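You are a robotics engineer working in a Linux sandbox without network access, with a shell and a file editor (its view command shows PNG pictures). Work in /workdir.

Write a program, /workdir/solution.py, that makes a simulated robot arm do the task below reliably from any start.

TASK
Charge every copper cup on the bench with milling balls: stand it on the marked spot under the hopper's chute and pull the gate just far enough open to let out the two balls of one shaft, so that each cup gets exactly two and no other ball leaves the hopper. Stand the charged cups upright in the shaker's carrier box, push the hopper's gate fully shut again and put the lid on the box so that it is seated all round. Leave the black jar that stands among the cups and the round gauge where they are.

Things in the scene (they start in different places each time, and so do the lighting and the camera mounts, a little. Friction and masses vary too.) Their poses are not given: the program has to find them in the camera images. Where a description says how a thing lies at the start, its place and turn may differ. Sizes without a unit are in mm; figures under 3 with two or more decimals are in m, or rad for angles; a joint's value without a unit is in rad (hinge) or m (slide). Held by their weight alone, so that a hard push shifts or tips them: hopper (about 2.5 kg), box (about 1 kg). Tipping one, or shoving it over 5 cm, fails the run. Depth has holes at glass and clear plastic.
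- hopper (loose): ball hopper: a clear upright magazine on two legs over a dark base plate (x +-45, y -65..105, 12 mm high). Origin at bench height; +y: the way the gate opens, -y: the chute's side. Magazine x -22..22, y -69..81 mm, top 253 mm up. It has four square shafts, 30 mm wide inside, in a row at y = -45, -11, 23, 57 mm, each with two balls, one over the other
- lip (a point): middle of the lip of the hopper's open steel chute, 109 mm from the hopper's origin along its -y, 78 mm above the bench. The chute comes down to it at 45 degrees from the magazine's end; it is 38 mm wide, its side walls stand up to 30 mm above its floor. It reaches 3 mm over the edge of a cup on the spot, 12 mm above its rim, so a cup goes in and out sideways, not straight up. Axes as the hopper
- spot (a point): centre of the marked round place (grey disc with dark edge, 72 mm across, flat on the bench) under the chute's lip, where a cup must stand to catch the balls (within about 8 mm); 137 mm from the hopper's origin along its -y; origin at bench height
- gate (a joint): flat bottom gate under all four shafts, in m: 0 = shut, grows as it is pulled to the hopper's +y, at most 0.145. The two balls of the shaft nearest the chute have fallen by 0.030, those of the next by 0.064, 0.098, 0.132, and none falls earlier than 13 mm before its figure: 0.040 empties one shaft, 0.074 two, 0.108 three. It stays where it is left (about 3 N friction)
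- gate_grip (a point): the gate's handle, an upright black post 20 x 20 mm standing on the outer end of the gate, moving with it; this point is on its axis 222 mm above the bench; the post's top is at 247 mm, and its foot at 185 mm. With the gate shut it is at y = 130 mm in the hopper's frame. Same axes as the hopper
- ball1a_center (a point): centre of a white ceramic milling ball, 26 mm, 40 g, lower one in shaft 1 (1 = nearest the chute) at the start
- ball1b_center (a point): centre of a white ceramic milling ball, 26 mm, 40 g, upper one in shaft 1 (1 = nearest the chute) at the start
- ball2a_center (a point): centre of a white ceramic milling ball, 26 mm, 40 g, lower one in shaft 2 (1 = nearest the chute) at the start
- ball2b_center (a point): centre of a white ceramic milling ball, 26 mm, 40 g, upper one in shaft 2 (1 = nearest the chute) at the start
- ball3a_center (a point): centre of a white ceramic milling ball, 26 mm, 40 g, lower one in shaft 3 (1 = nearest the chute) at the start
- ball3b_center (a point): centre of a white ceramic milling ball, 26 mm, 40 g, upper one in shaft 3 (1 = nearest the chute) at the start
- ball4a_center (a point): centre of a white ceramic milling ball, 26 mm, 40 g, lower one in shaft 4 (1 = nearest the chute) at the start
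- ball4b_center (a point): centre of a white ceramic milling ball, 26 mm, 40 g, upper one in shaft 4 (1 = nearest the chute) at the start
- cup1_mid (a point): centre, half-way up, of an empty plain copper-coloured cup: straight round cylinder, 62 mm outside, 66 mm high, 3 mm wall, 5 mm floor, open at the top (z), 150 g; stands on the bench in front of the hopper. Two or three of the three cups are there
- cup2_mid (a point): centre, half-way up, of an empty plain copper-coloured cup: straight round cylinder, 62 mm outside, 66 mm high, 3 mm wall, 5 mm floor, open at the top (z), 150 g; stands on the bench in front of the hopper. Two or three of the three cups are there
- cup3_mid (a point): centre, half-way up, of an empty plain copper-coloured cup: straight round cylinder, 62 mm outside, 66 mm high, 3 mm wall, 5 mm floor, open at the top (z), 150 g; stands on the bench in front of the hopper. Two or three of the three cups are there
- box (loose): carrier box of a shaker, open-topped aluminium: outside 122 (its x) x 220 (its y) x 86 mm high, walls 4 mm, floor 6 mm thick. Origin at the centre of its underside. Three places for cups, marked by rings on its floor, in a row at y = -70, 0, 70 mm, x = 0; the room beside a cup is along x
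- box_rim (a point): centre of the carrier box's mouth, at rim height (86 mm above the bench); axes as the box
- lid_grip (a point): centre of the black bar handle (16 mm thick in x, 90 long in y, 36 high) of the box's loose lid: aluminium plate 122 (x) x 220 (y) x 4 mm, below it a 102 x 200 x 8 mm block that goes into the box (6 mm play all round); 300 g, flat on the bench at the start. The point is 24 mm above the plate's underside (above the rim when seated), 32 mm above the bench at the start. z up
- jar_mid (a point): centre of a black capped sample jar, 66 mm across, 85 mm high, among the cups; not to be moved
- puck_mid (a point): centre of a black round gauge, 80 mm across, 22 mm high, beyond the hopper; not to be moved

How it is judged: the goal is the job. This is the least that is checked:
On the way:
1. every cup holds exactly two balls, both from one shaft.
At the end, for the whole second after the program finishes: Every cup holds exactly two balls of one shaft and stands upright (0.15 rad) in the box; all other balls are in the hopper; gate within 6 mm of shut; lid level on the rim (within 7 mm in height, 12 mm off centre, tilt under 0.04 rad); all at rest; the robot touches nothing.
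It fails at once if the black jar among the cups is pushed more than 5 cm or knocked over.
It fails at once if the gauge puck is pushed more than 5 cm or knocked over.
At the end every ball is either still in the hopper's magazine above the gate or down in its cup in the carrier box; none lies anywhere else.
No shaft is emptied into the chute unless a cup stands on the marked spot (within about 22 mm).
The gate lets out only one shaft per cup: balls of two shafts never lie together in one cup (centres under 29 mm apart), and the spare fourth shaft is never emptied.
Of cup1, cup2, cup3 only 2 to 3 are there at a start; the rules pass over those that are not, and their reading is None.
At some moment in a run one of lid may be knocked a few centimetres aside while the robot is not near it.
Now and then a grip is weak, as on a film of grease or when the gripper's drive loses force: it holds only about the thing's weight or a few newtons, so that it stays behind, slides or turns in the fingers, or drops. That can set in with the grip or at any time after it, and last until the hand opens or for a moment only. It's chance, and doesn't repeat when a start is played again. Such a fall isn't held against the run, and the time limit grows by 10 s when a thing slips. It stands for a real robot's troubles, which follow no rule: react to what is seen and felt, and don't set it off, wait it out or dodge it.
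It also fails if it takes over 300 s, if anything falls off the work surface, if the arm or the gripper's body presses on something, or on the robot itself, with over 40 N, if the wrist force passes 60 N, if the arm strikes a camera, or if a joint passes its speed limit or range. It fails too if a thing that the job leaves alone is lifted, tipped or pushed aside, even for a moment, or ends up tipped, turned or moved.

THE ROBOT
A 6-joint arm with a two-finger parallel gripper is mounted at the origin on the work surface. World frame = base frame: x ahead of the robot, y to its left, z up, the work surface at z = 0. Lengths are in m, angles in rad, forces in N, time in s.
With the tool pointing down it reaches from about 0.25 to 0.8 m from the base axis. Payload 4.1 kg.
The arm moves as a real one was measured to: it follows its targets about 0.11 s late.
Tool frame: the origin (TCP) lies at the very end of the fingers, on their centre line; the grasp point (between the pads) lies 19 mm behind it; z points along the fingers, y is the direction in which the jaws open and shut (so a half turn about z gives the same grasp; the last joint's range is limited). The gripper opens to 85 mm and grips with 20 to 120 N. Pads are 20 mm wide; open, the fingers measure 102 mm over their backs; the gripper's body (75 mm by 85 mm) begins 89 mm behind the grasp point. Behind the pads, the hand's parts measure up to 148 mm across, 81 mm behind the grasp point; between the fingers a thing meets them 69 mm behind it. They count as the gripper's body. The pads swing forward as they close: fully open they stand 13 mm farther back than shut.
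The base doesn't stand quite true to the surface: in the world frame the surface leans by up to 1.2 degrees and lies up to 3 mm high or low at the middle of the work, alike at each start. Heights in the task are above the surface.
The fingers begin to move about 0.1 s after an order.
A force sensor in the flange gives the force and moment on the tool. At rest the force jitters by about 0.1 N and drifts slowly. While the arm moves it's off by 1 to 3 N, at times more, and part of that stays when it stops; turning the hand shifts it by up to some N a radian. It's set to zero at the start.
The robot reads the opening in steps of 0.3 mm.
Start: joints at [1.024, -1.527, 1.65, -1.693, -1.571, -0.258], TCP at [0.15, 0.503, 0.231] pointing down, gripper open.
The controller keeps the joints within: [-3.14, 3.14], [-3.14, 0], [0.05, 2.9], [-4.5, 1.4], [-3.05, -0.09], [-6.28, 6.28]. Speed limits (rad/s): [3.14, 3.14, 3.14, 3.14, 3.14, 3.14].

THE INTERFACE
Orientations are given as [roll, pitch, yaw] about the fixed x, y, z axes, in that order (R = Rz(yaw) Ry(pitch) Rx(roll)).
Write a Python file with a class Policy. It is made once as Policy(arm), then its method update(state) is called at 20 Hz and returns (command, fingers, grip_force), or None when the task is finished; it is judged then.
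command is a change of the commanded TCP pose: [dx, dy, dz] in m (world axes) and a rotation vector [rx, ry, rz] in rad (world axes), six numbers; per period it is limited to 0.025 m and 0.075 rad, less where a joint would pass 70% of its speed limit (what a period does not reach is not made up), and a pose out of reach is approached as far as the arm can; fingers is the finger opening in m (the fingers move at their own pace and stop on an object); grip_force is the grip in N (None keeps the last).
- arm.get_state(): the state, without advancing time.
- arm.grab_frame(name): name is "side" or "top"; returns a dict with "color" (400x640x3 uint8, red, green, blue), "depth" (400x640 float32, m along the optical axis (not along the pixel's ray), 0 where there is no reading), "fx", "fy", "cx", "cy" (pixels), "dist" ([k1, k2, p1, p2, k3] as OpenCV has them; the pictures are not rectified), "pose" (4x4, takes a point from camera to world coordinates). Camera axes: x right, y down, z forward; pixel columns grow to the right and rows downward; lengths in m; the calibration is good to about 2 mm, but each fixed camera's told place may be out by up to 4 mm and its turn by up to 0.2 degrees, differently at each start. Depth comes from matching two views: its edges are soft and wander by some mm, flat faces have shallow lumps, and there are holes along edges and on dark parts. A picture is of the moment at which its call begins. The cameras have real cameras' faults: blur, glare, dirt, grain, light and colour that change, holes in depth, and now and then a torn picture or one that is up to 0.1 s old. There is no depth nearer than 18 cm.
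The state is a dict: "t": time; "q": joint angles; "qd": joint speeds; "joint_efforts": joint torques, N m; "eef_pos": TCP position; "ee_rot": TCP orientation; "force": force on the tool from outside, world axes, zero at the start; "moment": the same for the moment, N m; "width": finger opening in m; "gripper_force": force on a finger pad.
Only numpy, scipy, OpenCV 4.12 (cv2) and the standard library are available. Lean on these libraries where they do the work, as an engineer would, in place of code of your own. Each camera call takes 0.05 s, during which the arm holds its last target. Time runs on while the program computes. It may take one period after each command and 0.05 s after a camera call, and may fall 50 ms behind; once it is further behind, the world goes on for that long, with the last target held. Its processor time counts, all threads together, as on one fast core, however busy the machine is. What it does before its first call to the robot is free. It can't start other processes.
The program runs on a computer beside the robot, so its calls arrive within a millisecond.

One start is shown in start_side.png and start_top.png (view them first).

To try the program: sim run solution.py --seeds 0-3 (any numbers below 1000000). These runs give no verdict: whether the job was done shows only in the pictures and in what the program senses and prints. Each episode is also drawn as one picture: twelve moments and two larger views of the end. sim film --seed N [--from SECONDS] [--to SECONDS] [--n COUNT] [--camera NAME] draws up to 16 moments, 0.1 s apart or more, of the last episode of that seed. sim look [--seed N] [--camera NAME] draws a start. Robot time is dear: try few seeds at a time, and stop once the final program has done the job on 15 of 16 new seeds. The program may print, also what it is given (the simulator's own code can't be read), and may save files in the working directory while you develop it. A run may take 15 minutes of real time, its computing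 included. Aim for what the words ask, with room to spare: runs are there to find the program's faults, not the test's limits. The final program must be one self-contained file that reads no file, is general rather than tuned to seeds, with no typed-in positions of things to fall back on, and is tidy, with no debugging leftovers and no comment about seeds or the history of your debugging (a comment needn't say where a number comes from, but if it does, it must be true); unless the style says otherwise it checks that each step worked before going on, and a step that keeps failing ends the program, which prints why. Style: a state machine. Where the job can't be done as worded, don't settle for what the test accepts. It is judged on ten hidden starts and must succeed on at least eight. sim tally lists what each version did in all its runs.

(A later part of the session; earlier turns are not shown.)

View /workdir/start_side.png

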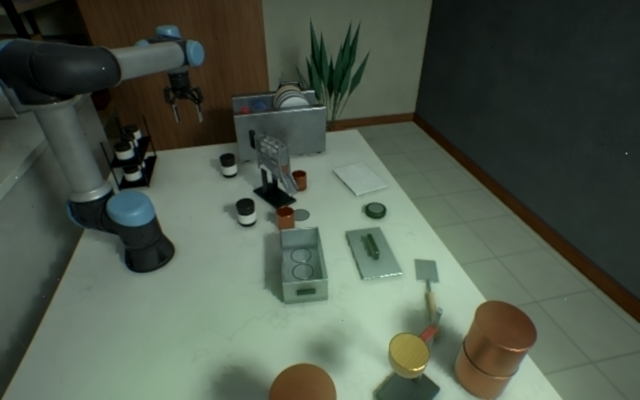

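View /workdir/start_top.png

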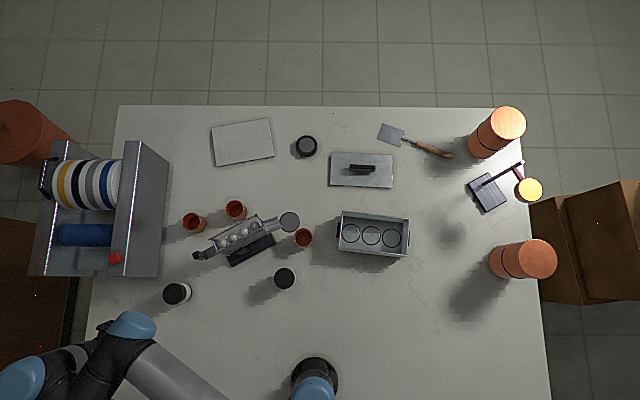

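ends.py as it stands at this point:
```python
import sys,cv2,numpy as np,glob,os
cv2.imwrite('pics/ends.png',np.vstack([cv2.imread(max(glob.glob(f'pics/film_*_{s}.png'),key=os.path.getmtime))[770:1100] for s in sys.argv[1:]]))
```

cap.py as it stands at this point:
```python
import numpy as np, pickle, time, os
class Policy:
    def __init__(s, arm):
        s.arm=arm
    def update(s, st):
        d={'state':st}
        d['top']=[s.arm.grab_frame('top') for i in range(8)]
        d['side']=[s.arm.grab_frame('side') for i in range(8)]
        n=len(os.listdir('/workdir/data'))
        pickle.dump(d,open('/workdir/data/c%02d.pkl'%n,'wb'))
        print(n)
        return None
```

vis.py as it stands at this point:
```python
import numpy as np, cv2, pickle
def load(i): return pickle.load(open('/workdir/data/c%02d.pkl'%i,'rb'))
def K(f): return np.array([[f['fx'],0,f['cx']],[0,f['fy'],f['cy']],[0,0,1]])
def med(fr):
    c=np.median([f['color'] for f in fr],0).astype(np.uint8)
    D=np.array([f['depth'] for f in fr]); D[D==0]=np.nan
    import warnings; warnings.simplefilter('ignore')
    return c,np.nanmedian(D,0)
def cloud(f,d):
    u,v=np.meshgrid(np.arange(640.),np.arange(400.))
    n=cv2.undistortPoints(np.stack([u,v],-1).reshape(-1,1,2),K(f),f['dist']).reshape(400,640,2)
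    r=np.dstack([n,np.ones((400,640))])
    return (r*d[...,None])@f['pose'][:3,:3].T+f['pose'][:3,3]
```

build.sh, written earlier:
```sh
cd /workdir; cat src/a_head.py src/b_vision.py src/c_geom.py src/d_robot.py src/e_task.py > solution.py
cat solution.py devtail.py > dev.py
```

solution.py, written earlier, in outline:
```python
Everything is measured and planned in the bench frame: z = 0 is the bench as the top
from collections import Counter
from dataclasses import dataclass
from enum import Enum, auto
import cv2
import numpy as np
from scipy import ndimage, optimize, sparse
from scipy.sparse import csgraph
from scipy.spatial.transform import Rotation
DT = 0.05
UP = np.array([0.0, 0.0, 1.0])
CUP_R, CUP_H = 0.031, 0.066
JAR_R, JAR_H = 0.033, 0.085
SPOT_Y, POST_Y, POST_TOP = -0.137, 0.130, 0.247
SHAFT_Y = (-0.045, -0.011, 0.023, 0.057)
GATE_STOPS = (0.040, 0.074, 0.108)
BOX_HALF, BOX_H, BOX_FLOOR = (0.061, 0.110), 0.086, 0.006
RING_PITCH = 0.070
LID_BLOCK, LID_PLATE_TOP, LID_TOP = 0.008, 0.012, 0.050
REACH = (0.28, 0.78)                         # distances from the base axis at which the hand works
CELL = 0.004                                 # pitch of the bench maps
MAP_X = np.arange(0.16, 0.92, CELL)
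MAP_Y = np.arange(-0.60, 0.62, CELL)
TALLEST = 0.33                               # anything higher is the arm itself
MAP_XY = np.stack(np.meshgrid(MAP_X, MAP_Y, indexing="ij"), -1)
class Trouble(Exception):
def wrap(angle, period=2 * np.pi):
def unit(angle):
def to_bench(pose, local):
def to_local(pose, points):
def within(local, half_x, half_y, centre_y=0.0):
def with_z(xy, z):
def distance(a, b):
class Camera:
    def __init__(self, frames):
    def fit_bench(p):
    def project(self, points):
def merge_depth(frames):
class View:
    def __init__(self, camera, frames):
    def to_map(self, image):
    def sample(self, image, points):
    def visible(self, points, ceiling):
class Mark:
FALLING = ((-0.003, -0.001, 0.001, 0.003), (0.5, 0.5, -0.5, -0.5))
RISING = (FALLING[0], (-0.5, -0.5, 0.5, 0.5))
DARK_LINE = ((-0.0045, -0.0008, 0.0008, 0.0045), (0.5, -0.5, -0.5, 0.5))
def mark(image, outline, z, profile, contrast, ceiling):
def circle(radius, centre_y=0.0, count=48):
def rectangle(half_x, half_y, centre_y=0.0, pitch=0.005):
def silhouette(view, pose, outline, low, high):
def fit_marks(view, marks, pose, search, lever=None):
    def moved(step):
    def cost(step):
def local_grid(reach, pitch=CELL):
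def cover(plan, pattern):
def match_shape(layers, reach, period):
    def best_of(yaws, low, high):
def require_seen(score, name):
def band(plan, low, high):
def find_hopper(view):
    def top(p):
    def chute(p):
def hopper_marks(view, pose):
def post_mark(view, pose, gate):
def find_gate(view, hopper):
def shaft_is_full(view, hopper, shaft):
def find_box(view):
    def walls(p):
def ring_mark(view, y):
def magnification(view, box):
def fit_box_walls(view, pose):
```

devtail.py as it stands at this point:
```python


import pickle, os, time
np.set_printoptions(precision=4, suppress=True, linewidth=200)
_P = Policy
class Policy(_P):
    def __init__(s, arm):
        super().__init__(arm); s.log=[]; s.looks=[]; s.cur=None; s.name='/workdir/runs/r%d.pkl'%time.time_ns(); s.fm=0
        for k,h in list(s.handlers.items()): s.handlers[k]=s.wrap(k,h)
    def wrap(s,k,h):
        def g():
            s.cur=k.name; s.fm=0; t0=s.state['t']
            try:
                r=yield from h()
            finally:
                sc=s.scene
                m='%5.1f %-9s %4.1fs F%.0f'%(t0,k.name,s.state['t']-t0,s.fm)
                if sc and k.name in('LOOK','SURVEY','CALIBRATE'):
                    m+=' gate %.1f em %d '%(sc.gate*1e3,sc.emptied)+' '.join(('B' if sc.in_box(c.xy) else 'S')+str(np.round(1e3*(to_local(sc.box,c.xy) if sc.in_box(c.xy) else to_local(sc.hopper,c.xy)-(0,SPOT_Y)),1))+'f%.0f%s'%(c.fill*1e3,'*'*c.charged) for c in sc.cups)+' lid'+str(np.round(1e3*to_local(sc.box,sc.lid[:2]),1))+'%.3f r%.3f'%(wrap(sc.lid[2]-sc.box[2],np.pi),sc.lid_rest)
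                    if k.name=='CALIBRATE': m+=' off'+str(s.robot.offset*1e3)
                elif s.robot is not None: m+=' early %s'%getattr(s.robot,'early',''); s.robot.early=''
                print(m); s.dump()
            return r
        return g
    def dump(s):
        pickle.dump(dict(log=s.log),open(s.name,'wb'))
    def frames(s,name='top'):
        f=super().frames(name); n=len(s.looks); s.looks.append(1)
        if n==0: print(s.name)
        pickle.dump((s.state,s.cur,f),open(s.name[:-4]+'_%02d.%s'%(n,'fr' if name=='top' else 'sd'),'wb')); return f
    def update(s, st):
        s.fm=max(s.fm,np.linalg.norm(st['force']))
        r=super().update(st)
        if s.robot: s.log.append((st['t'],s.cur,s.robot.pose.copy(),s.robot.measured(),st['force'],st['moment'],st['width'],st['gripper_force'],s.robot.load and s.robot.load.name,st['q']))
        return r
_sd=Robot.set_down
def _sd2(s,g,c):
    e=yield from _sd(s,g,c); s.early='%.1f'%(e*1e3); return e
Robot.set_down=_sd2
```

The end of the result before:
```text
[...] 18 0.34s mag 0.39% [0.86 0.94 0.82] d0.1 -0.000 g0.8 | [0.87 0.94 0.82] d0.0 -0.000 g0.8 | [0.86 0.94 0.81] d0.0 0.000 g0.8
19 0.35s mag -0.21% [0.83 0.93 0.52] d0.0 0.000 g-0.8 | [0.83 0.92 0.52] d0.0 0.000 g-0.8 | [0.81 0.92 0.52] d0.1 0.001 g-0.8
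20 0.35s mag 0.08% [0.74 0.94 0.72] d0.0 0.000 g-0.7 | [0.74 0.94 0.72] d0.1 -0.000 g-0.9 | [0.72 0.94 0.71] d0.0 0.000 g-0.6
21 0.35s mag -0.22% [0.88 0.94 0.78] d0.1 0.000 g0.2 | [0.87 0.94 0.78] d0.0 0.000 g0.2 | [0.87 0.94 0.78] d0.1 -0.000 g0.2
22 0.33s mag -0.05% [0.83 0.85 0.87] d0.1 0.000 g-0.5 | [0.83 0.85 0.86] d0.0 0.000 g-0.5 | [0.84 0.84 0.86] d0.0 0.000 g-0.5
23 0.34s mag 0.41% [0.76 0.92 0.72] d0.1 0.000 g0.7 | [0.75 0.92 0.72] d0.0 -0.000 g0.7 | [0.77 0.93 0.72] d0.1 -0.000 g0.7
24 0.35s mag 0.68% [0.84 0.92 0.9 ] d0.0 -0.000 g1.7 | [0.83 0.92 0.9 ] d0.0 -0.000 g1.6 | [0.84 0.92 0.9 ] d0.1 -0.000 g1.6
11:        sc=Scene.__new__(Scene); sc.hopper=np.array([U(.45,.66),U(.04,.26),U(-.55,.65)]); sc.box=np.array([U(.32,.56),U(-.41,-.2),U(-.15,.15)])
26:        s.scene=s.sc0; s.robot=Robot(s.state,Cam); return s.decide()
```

```bash
cd /workdir && sed -i "s/elif s.robot is not None: m+=/elif k.name.endswith('GATE'): m+=' gate %.1f err %.1f'%(sc.gate*1e3,s.post_error*1e3)\n                elif s.robot is not None: m+=/" devtail.py && bash build.sh && python ends.py 108 110 111 && sim run dev.py --seeds 109
```

View /workdir/pics/ends.png

```text
seed 109: ran (165.61 s, 9.71 s of it while the program computed)
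  peaks (forces smoothed over 0.04 s; joint_speed as a share of its limit): {'wrist_N': 8.92, 'joint_speed': 0.57}
  printed:
    /workdir/runs/r1799228514540946314.pkl
      0.0 SURVEY     0.1s F0 gate 0.0 em 0 S[-166.6 -121.6]f5 S[-152.8    8.8]f5 S[-105.8  295. ]f7 lid[ 61.4 267.7]0.355 r0.000
      0.1 CALIBRATE 14.8s F8 gate -0.0 em 0 S[-170.3 -127.5]f6 S[-152.9    8.9]f5 S[-105.9  295. ]f8 lid[ 61.4 267.7]0.375 r0.000 off[0.5057 6.9585 6.0854]
     14.8 STAND_CUP  9.5s F9 early 0.5
     24.3 LOOK       3.1s F6 gate 0.1 em 0 S[-170.3 -127.5]f5 S[-1.7  1.5]f4 S[-105.7  295.2]f7 lid[ 61.4 267.5]0.366 r0.000
     27.4 PULL_GATE  7.8s F6 gate 40.0 err 0.0
     35.2 PACK_CUP  15.7s F8 early -0.9
     50.9 LOOK       2.8s F3 gate 40.1 em 1 B[-1.3 66.4]f20* S[-170.3 -127.5]f5 S[-105.9  295. ]f7 lid[ 61.4 267.7]0.369 r0.000
     53.6 STAND_CUP  9.4s F10 early 1.0
     63.0 LOOK       3.0s F4 gate 40.0 em 1 B[-1.4 66.3]f21* S[-105.8  295.2]f6 S[-1.5  2.7]f4 lid[ 61.8 266.3]0.357 r0.000
     66.1 PULL_GATE  7.6s F5 gate 73.8 err -0.2
     73.7 PACK_CUP  16.8s F6 early -1.2
     90.5 LOOK       2.8s F3 gate 73.7 em 2 B[-1.3 66.4]f21* S[-105.8  295.2]f8 B[ -1.2 -69. ]f28* lid[ 61.5 267.7]0.362 r0.000
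     93.3 STAND_CUP 12.0s F11 early -0.2
    105.3 LOOK       3.1s F4 gate 73.9 em 2 B[-1.4 66.4]f20* S[-1.3  1.4]f3 B[ -1.3 -69. ]f26* lid[ 61.6 267.2]0.374 r0.000
    108.4 PULL_GATE  7.7s F4 gate 108.0 err -0.2
    116.0 PACK_CUP  16.3s F8 early -1.0
    132.3 LOOK       2.8s F3 gate 107.9 em 3 B[-1.2 66.5]f21* B[ -1.3 -68.7]f28* B[-1.3 -1.6]f27* lid[ 61.2 267.9]0.361 r0.000
    135.0 SHUT_GATE 10.7s F6 gate -0.9 err -1.1
    145.8 CLOSE_BOX 15.2s F5 early -0.6
    161.0 LOOK       2.5s F2 gate -0.8 em 3 B[-1.3 66.5]f20* B[ -1.3 -68.8]f29* B[-1.3 -1.6]f26* lid[-1.8  0.2]-0.002 r0.078
    Done: 3 cups charged and packed, gate shut, lid seated.
seed 109 drawn, picture: /workdir/pics/film_50_109.png
1 run
```

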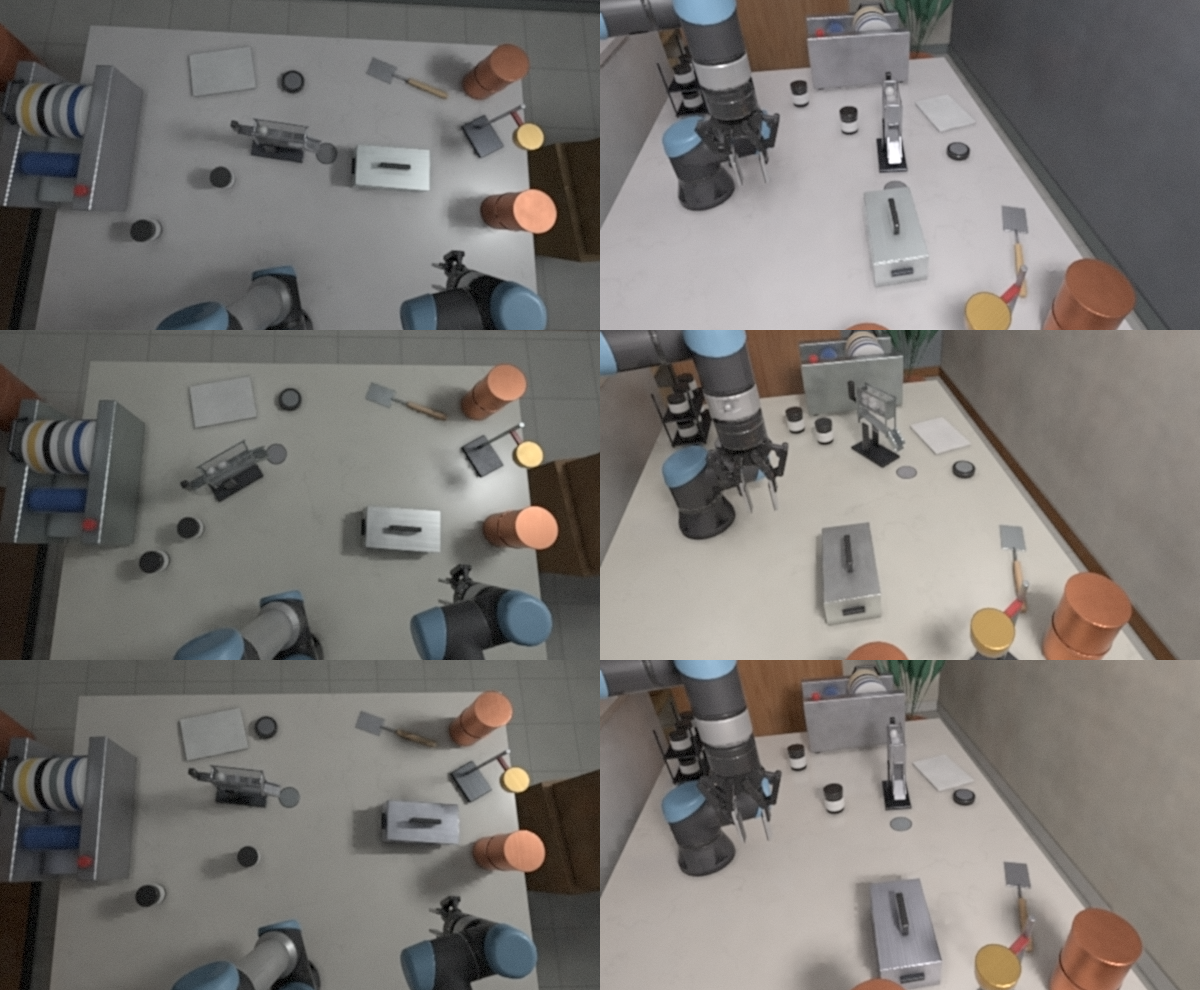

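```bash
cd /workdir && md5sum solution.py && sim run solution.py --seeds 200-203
```

```text
b7ee0ba34fcec6dc7b1de61832a25a54  solution.py
seed 200: ran (20.96 s, 5.76 s of it while the program computed)
  peaks (forces smoothed over 0.04 s; joint_speed as a share of its limit): {'wrist_N': 7.37, 'joint_speed': 0.38}
  printed:
    13.5 s, STAND_CUP: there is no room for the hand at the spot
    14.9 s, STAND_CUP: there is no room for the hand at the spot
    14.9 s, STAND_CUP: there is no room for the hand at the spot
    14.9 s, STAND_CUP: there is no room for the hand at the spot
    14.9 s, STAND_CUP: there is no room for the hand at the spot
    Stopped: STAND_CUP was needed more than 5 times: there is no room for the hand at the spot.
seed 201: ran (167.71 s, 10.01 s of it while the program computed)
  peaks (forces smoothed over 0.04 s; joint_speed as a share of its limit): {'wrist_N': 12.34, 'joint_speed': 0.57}
  printed:
    57.0 s, STAND_CUP: the grip on the cup went weak
    Done: 3 cups charged and packed, gate shut, lid seated.
seed 202: ran (121.24 s, 7.54 s of it while the program computed)
  peaks (forces smoothed over 0.04 s; joint_speed as a share of its limit): {'wrist_N': 9.31, 'joint_speed': 0.57}
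  printed:
    Done: 2 cups charged and packed, gate shut, lid seated.
seed 203: ran (160.42 s, 9.32 s of it while the program computed)
  peaks (forces smoothed over 0.04 s; joint_speed as a share of its limit): {'wrist_N': 14.65, 'joint_speed': 0.56}
  printed:
    35.0 s, STAND_CUP: the hand ran into something (15 N)
    Done: 2 cups charged and packed, gate shut, lid seated.
seed 200 drawn, picture: /workdir/pics/film_54_200.png
seed 201 drawn, picture: /workdir/pics/film_54_201.png
seed 202 drawn, picture: /workdir/pics/film_54_202.png
seed 203 drawn, picture: /workdir/pics/film_54_203.png
4 run
```

View /workdir/pics/film_54_200.png

View /workdir/pics/film_54_203.png

```bash
cd /workdir && sim run cap.py --seeds 200 | tail -3; sim film --seed 203 --camera side --from 26 --to 39 --n 16
```

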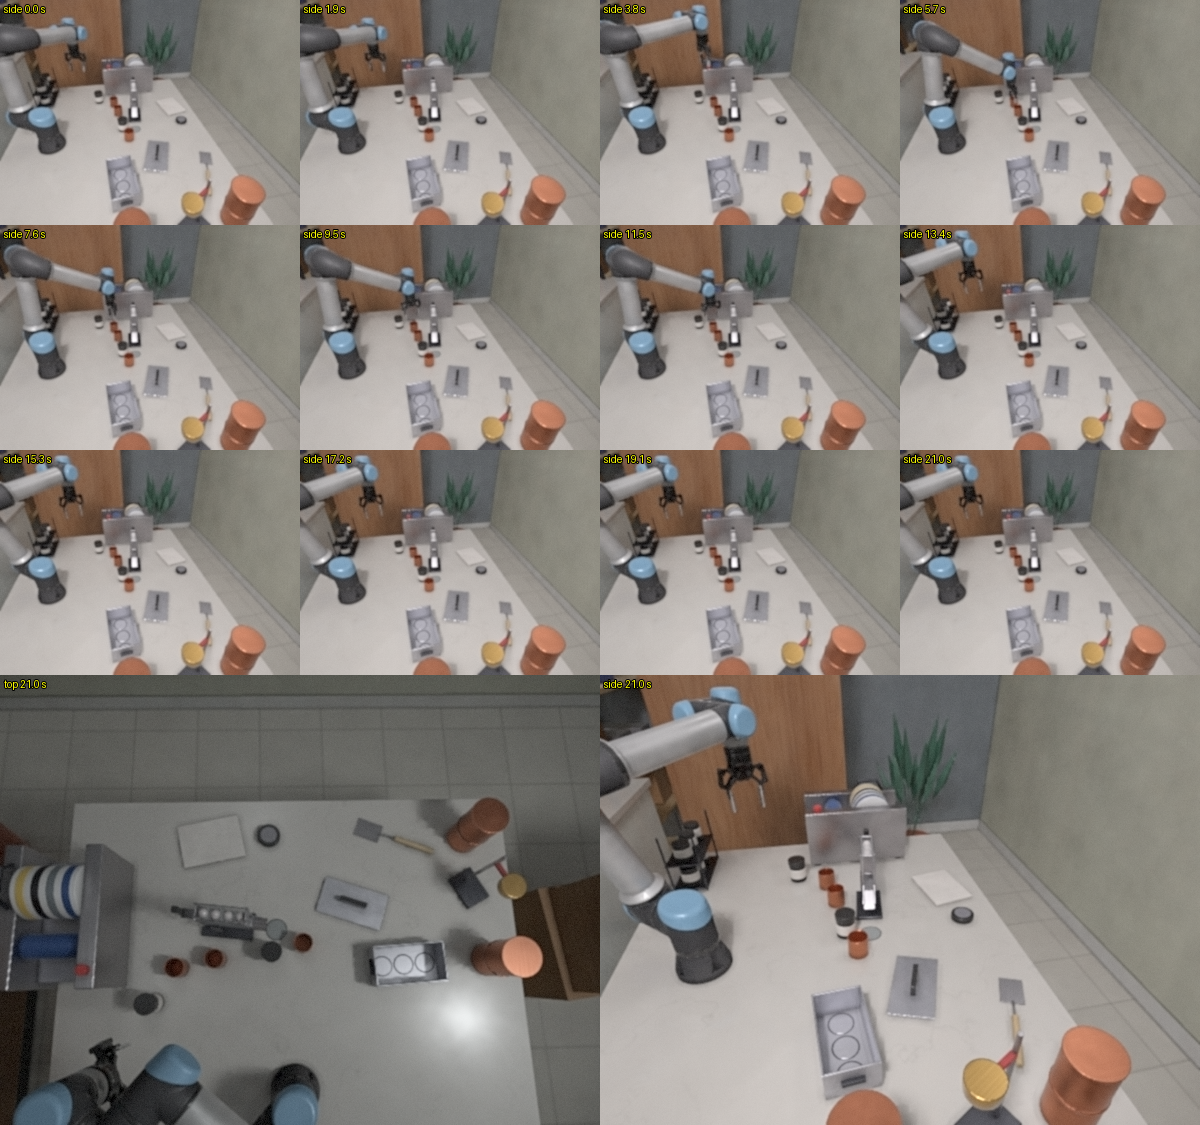

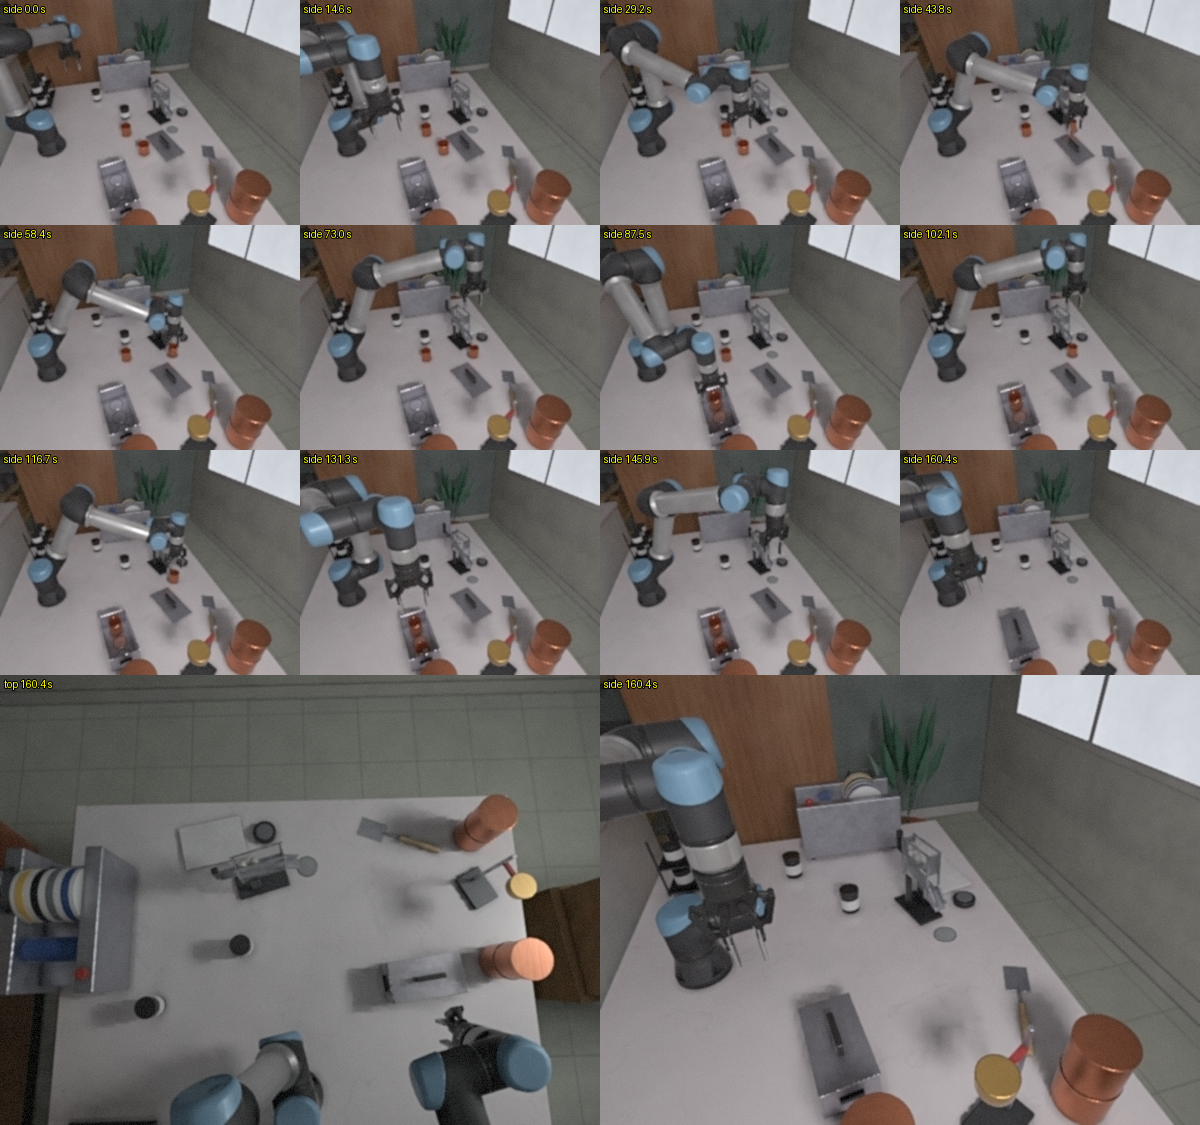

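```text
  printed:
    25
1 run
picture: /workdir/pics/part_12_203.png
```

View /workdir/pics/part_12_203.png

```bash
cd /workdir && cat mock.py; cat > j.py <<'E'
from solution import *
from vis import load
np.set_printoptions(precision=1,suppress=True,linewidth=200)
for i in range(26):
    T=load(i)['top']; cam=Camera(T[:5]); v=View(cam,T[:5]); sc=Scene(v)
    J=[c for c in sc.clutter if abs(c[5]-JAR_R-0.002)<1e-9 and c[1]<0.36]
    print(i,[(1e3*(to_local(sc.hopper,np.array(c[:2]))-(0,SPOT_Y)),'%.0f'%(1e3*distance(c[:2],sc.spot)),np.array(c[:2])*1e3) for c in J],'cups',[round(1e3*float(distance(c.xy,sc.spot))) for c in sc.cups])
for c in sc.clutter: print(np.array(c)*1e3)
aim=to_bench(sc.hopper,(0,SPOT_Y+0.0015,CUP.grip_height))
cup=min(sc.cups,key=lambda c:distance(c.xy,sc.spot)); S=sc.solids(without=cup)
for op in (0.072,0.068):
  print([(int(np.degrees(t)),round(1e3*float(hand_room(S,np.array([*aim,sc.hopper[2]+t,0]),op)),1)) for t in np.radians(np.arange(-90,90,7.5))])
px=cam.project(np.array([[*sc.spot,0.03]]))[0].astype(int)
cv2.imwrite('pics/a.png',cv2.resize(np.median([f['color'] for f in T],0).astype(np.uint8)[px[1]-50:px[1]+50,px[0]-70:px[0]+70,::-1],None,fx=7,fy=7,interpolation=cv2.INTER_CUBIC))
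E
OMP_NUM_THREADS=1 python j.py
```

View /workdir/pics/a.png

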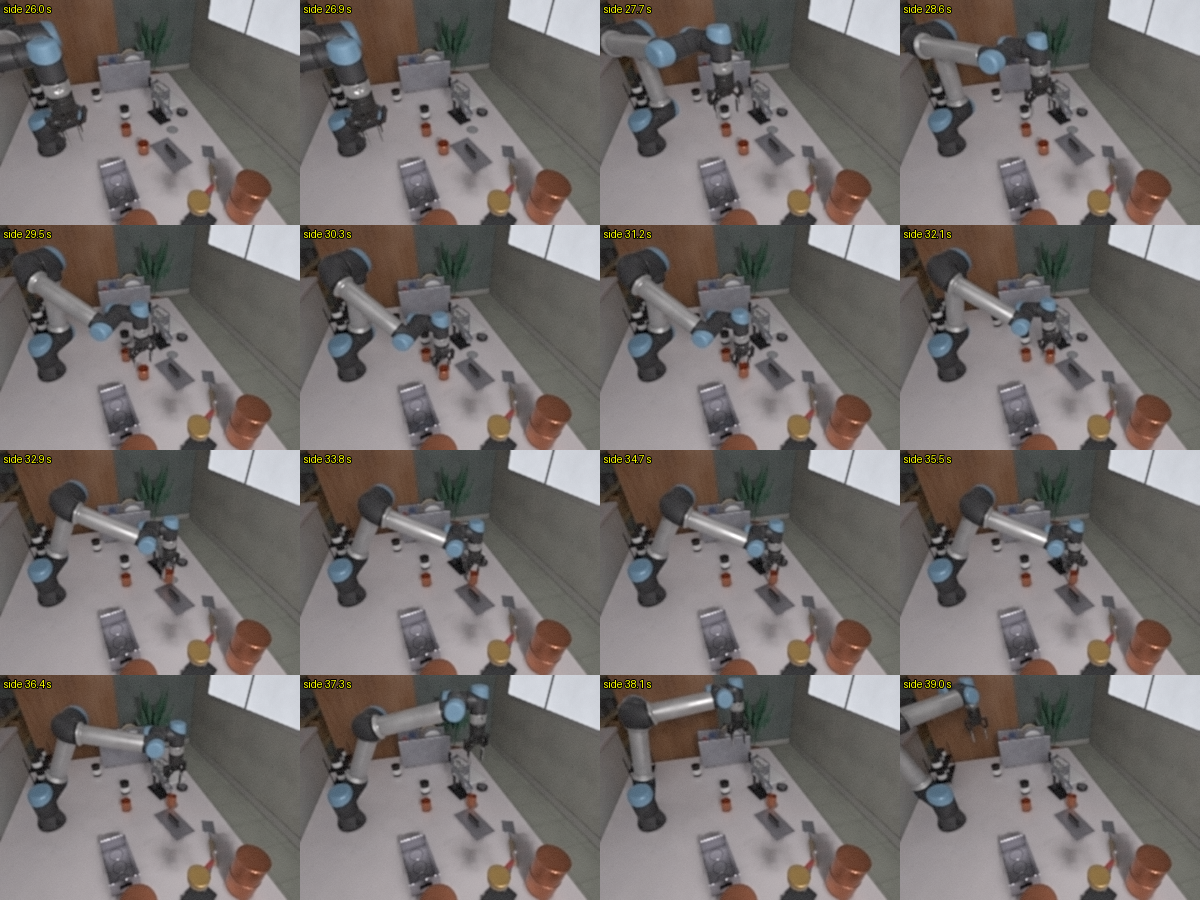

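```text
import sys,io,contextlib,time,pickle
import solution as S
from solution import *
from multiprocessing import Pool
CL=[[0.268,0.439,0,0,0,.041,0,.094],[.52,.567,.014,.192,.046,.01,0,.268],[.384,-.588,1.571,.008,.032,.01,0,.204],[.618,-.564,0,.062,.032,.01,0,.238],[.799,.277,.18,.077,.104,.003,0,.019],[.798,-.564,1.571,.032,.05,.01,0,.206],[.774,-.419,1.285,.067,.013,.003,0,.021]]
class Cam: bench_rot=Rotation.identity(); bench_origin=np.zeros(3)
def outline(p,hx,hy,cy=0): return to_bench(p,rectangle(hx,hy,cy)[0])
def layout(r):
    U=r.uniform
    while 1:
        sc=Scene.__new__(Scene); sc.hopper=np.array([U(.45,.66),U(.04,.26),U(-.55,.65)]); sc.box=np.array([U(.32,.56),U(-.41,-.2),U(-.15,.15)])
        sc.lid=np.array([U(.57,.71),U(-.28,-.07),U(-1.57,1.57)]); sc.lid_rest=0.;sc.lid_seated=False; sc.gate=0.;sc.emptied=0; sc.cups=[]; sc.sent_to=[]
        puck=solid((U(.76,.83),U(-.02,.12),0),0,0,0,.03,radius=.048); sc.clutter=[tuple(c) for c in CL]+[puck]
        hop=[solid(sc.hopper,.045,.125,0,1,(0,.015))]; bx=[solid(sc.box,.061,.122,0,1)]
        if flat_gap(hop+bx+sc.clutter,outline(sc.lid,*BOX_HALF)).min()<.012 or flat_gap(hop+sc.clutter,outline(sc.box,.061,.122)).min()<.02 or flat_gap(sc.clutter,outline(sc.hopper,.045,.125,.015)).min()<.01 or flat_gap(bx+sc.clutter,sc.spot).min()<.06: continue
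        occ=hop+bx+lid_solids(sc.lid,0)+sc.clutter; pts=[]
        n=r.integers(2,4)
        while len(pts)<n+1:
            p=np.array([U(.29,.57),U(-.2,.43)])
            if flat_gap(occ,p).min()>.031+.013 and all(distance(p,q)>.088 for q in pts) and (pts or distance(p,sc.spot)>.072): pts.append(p)
        sc.clutter.append(solid((*pts[0],0),0,0,0,.09,radius=.035)); sc.cups=[Cup(p,0.,.005) for p in pts[1:]]; sc.cup_count=n
        return sc
class M(Policy):
    def survey(s):
        yield NO_MOVE
        s.scene=s.sc0; s.robot=Robot(s.state,Cam); return s.decide()
    def check_lid_in_place(s): pass
    def observe(s):
        ref=s.scene.refresh; s.scene.refresh=lambda v:None; s.frames=lambda:None; S.View=lambda a,b:None
        yield from super().observe()
        sc=s.scene; s.n+=1
        if s.n==s.knock and not sc.lid_rest:
            d=unit(s.r.uniform(0,6.28))*.005
            for k in range(10):
                p=sc.lid+(*d,0); o=sc.solids(lid=False); o=o[o[:,6]<.01]
                if flat_gap(o,outline(p,*BOX_HALF)).min()<.0: break
                sc.lid=p
    def pull_gate(s):
        r=yield from super().pull_gate(); sc=s.scene; sc.gate=GATE_STOPS[sc.emptied]; sc.emptied+=1; s.cup.charged=True
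        p=to_bench(sc.hopper,(0,SPOT_Y-.016))
        if flat_gap(sc.solids(without=s.cup)[10:],p).min()>CUP_R: s.cup.xy=p
        return r
    def shut_gate(s):
        r=yield from super().shut_gate(); s.scene.gate=0.; return r
    def transfer(s,load,g,goal,solids):
        s.seq.append(load.name[0]+('T' if g.pose[4] else '')); s.cur=(load,)
        r=yield from super().transfer(load,g,goal,solids); sc=s.scene
        if load is CUP: s.cup.xy=goal[:2].copy(); s.cup.floor=sc.floor_at(goal[:2])
        else:
            sc.lid=np.array([*goal[:2],goal[3]]); sc.lid_rest=.078*sc.in_box(goal); sc.lid_seated=bool(sc.lid_rest)
        return r
def run(seed):
    r=np.random.default_rng(seed); p=M(None); p.sc0=layout(r); p.r=r; p.n=0; p.knock=r.integers(1,8); p.seq=[]; p.cur=None
    pos=np.array([.1495,.5032,.2312]); R=Rotation.from_euler('xyz',[np.pi,0,1.282]); t=0; w=.085; out=io.StringIO(); worst=(1,); q6=[]; mx=0; last=None; hi=0
    with contextlib.redirect_stdout(out):
        while t<400:
            st=dict(t=t,eef_pos=pos,ee_rot=R.as_euler('xyz'),qd=np.zeros(6),force=np.zeros(3),width=w,gripper_force=20.)
            c=p.update(st)
            if c is None: break
            t+=.05; pos=pos+c[0][:3]; R=Rotation.from_rotvec(c[0][3:])*R
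            mx=max(mx,np.linalg.norm(c[0][:3])/.025,np.linalg.norm(c[0][3:])/.075)
            w={48:.062,2:.016,6:.02}.get(round(c[1]*1e3),c[1]); rb=p.robot
            if rb:
                q6.append(arm_layout(rb.pose)[1]-rb.pose[3]-1.571)
                if rb.load and int(t*20)%2:
                    sol=p.scene.solids(without=p.cup if rb.load is CUP else None,lid=rb.load is CUP)
                    if not(rb.load is LID and p.scene.in_box(rb.pose) and rb.pose[2]<.13):
                        g=gaps_to(sol,rb.load.body(rb.pose))
                        if g.min()<worst[0] and g.min()<gaps_to(sol,rb.load.body(rb.trail[0]))[g.argmin()]-.0015: worst=(round(float(g.min()),4),int(g.argmin()),rb.load.name,rb.pose.round(3))
    return seed,round(t),''.join(p.seq),worst,round(mx,2),np.round([min(q6),max(q6)],1),out.getvalue()
if __name__=='__main__':
    n=0;T=[]
    for x in Pool(4).imap(run,range(int(sys.argv[1]),int(sys.argv[2]))):
        T.append(x[1]); ok=x[-1].startswith('Done'); n+='Done' in x[-1]
        if not ok or x[3][0]<.003 or x[4]>1 or abs(x[5]).max()>5.8 or 'T' in x[2]: print(*x[:-1],x[-1][:110].replace('\n','|'),x[-1][-40:].strip())
    print(n,len(T),np.percentile(T,[50,90,100]))
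0 [(array([-218.9,   46.2]), '224', array([418.3, -66.1]))] cups [220, 406]
1 [(array([-255.8,  -43.1]), '259', array([386.6, -85.5]))] cups [64, 151]
2 [(array([-196. ,  184.8]), '269', array([441.6, 131.6]))] cups [86, 169]
3 [(array([-184.8,  332.6]), '381', array([378.7, 172.3]))] cups [389, 277, 217]
4 [(array([-278.8,  -19.1]), '279', array([388.8, -30.1]))] cups [261, 182, 177]
5 [(array([-229.4,  -85.7]), '245', array([388., -31.]))] cups [134, 142]
6 [(array([-163.5,   -1.2]), '163', array([405.8, -56.4]))] cups [231, 339]
7 [(array([-343.2,  -98.9]), '357', array([ 424.6, -114.7]))] cups [227, 398]
8 [(array([-171.7,  163.8]), '237', array([412.2, 202.3]))] cups [86, 171, 381]
9 [(array([-248.9,   90. ]), '265', array([407. ,  36.6]))] cups [466, 224, 141]
10 [(array([-284. ,   -7.9]), '284', array([369.6, -37.8]))] cups [342, 251, 183]
11 [(array([-161.6,   34.6]), '165', array([408. ,  56.8]))] cups [322, 67]
12 [] cups [139, 218, 164]
13 [(array([-271.2,  320. ]), '419', array([418.2, 321.9]))] cups [328, 156, 170]
14 [(array([-88.2, 349.2]), '360', array([570.2, 290.2]))] cups [141, 195, 324]
15 [(array([111.8, -33.1]), '117', array([535.5,  24.4]))] cups [278, 314, 80]
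16 [(array([-144.7,  278.6]), '314', array([290.2, 173.7]))] cups [58, 49, 432]
17 [(array([-182.1, -156.1]), '240', array([ 383.5, -125.9]))] cups [285, 145, 265]
18 [(array([-250.9,   15.8]), '251', array([388.7,  56.2]))] cups [258, 171]
19 [(array([-114. ,  115.6]), '162', array([377.7, 141.3]))] cups [224, 184, 317]
20 [(array([-167.4,  196.8]), '258', array([294.6, 208.1]))] cups [116, 184]
21 [(array([-223.6,  254.1]), '338', array([366.6, 299.3]))] cups [279, 247, 165]
22 [(array([-264.4,  294.5]), '396', array([345.9, 217. ]))] cups [245, 290, 178]
23 [(array([-172.4,  -15.8]), '173', array([412.5,  37.8]))] cups [293, 149, 431]
24 [(array([-305.6, -108.2]), '324', array([ 342.6, -126.6]))] cups [206, 153, 313]
25 [(array([-76.3,   5.7]), '77', array([414.7,  63.3]))] cups [99, 336, 214]
[265.6 433.8   0.    0.    0.   35.    0.   96.9]
[514.  564.   -0.  194.   48.   10.    0.  270.9]
[ 378.  -590.    -0.    22.     6.    10.     0.   206.1]
[414.7  63.3   0.    0.    0.   35.    0.   89.5]
[ 618.  -570.    -0.    62.    26.    10.     0.   237.7]
[795.7 267.5 197.4  76.5 105.5   3.    0.   20.7]
[ 794.  -572.  1570.8   24.    50.    10.     0.   208.8]
[ 773.7 -427.3 1234.1   65.8   11.9    3.     0.    21.8]
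[815.5  71.1   0.    0.    0.   49.1   0.   27.5]
[(-90, -19.5), (-82, -19.9), (-75, -21.3), (-67, -18.1), (-59, -12.0), (-52, -8.2), (-45, -6.4), (-37, -6.0), (-29, -6.6), (-22, -8.9), (-14, -8.9), (-7, -8.9), (0, -8.9), (7, -8.9), (14, -8.9), (22, -7.1), (29, -3.2), (37, -6.0), (45, -6.4), (52, -8.2), (59, -12.0), (67, -18.1), (75, -21.3), (82, -19.9)]
[(-90, -21.5), (-82, -21.9), (-75, -23.2), (-67, -18.9), (-59, -13.0), (-52, -9.8), (-45, -7.6), (-37, -7.5), (-29, -5.2), (-22, -7.8), (-14, -8.8), (-7, -8.2), (0, -8.0), (7, -8.8), (14, -8.0), (22, -5.7), (29, -3.6), (37, -7.5), (45, -7.6), (52, -9.8), (59, -13.0), (67, -18.9), (75, -23.2), (82, -21.9)]
```

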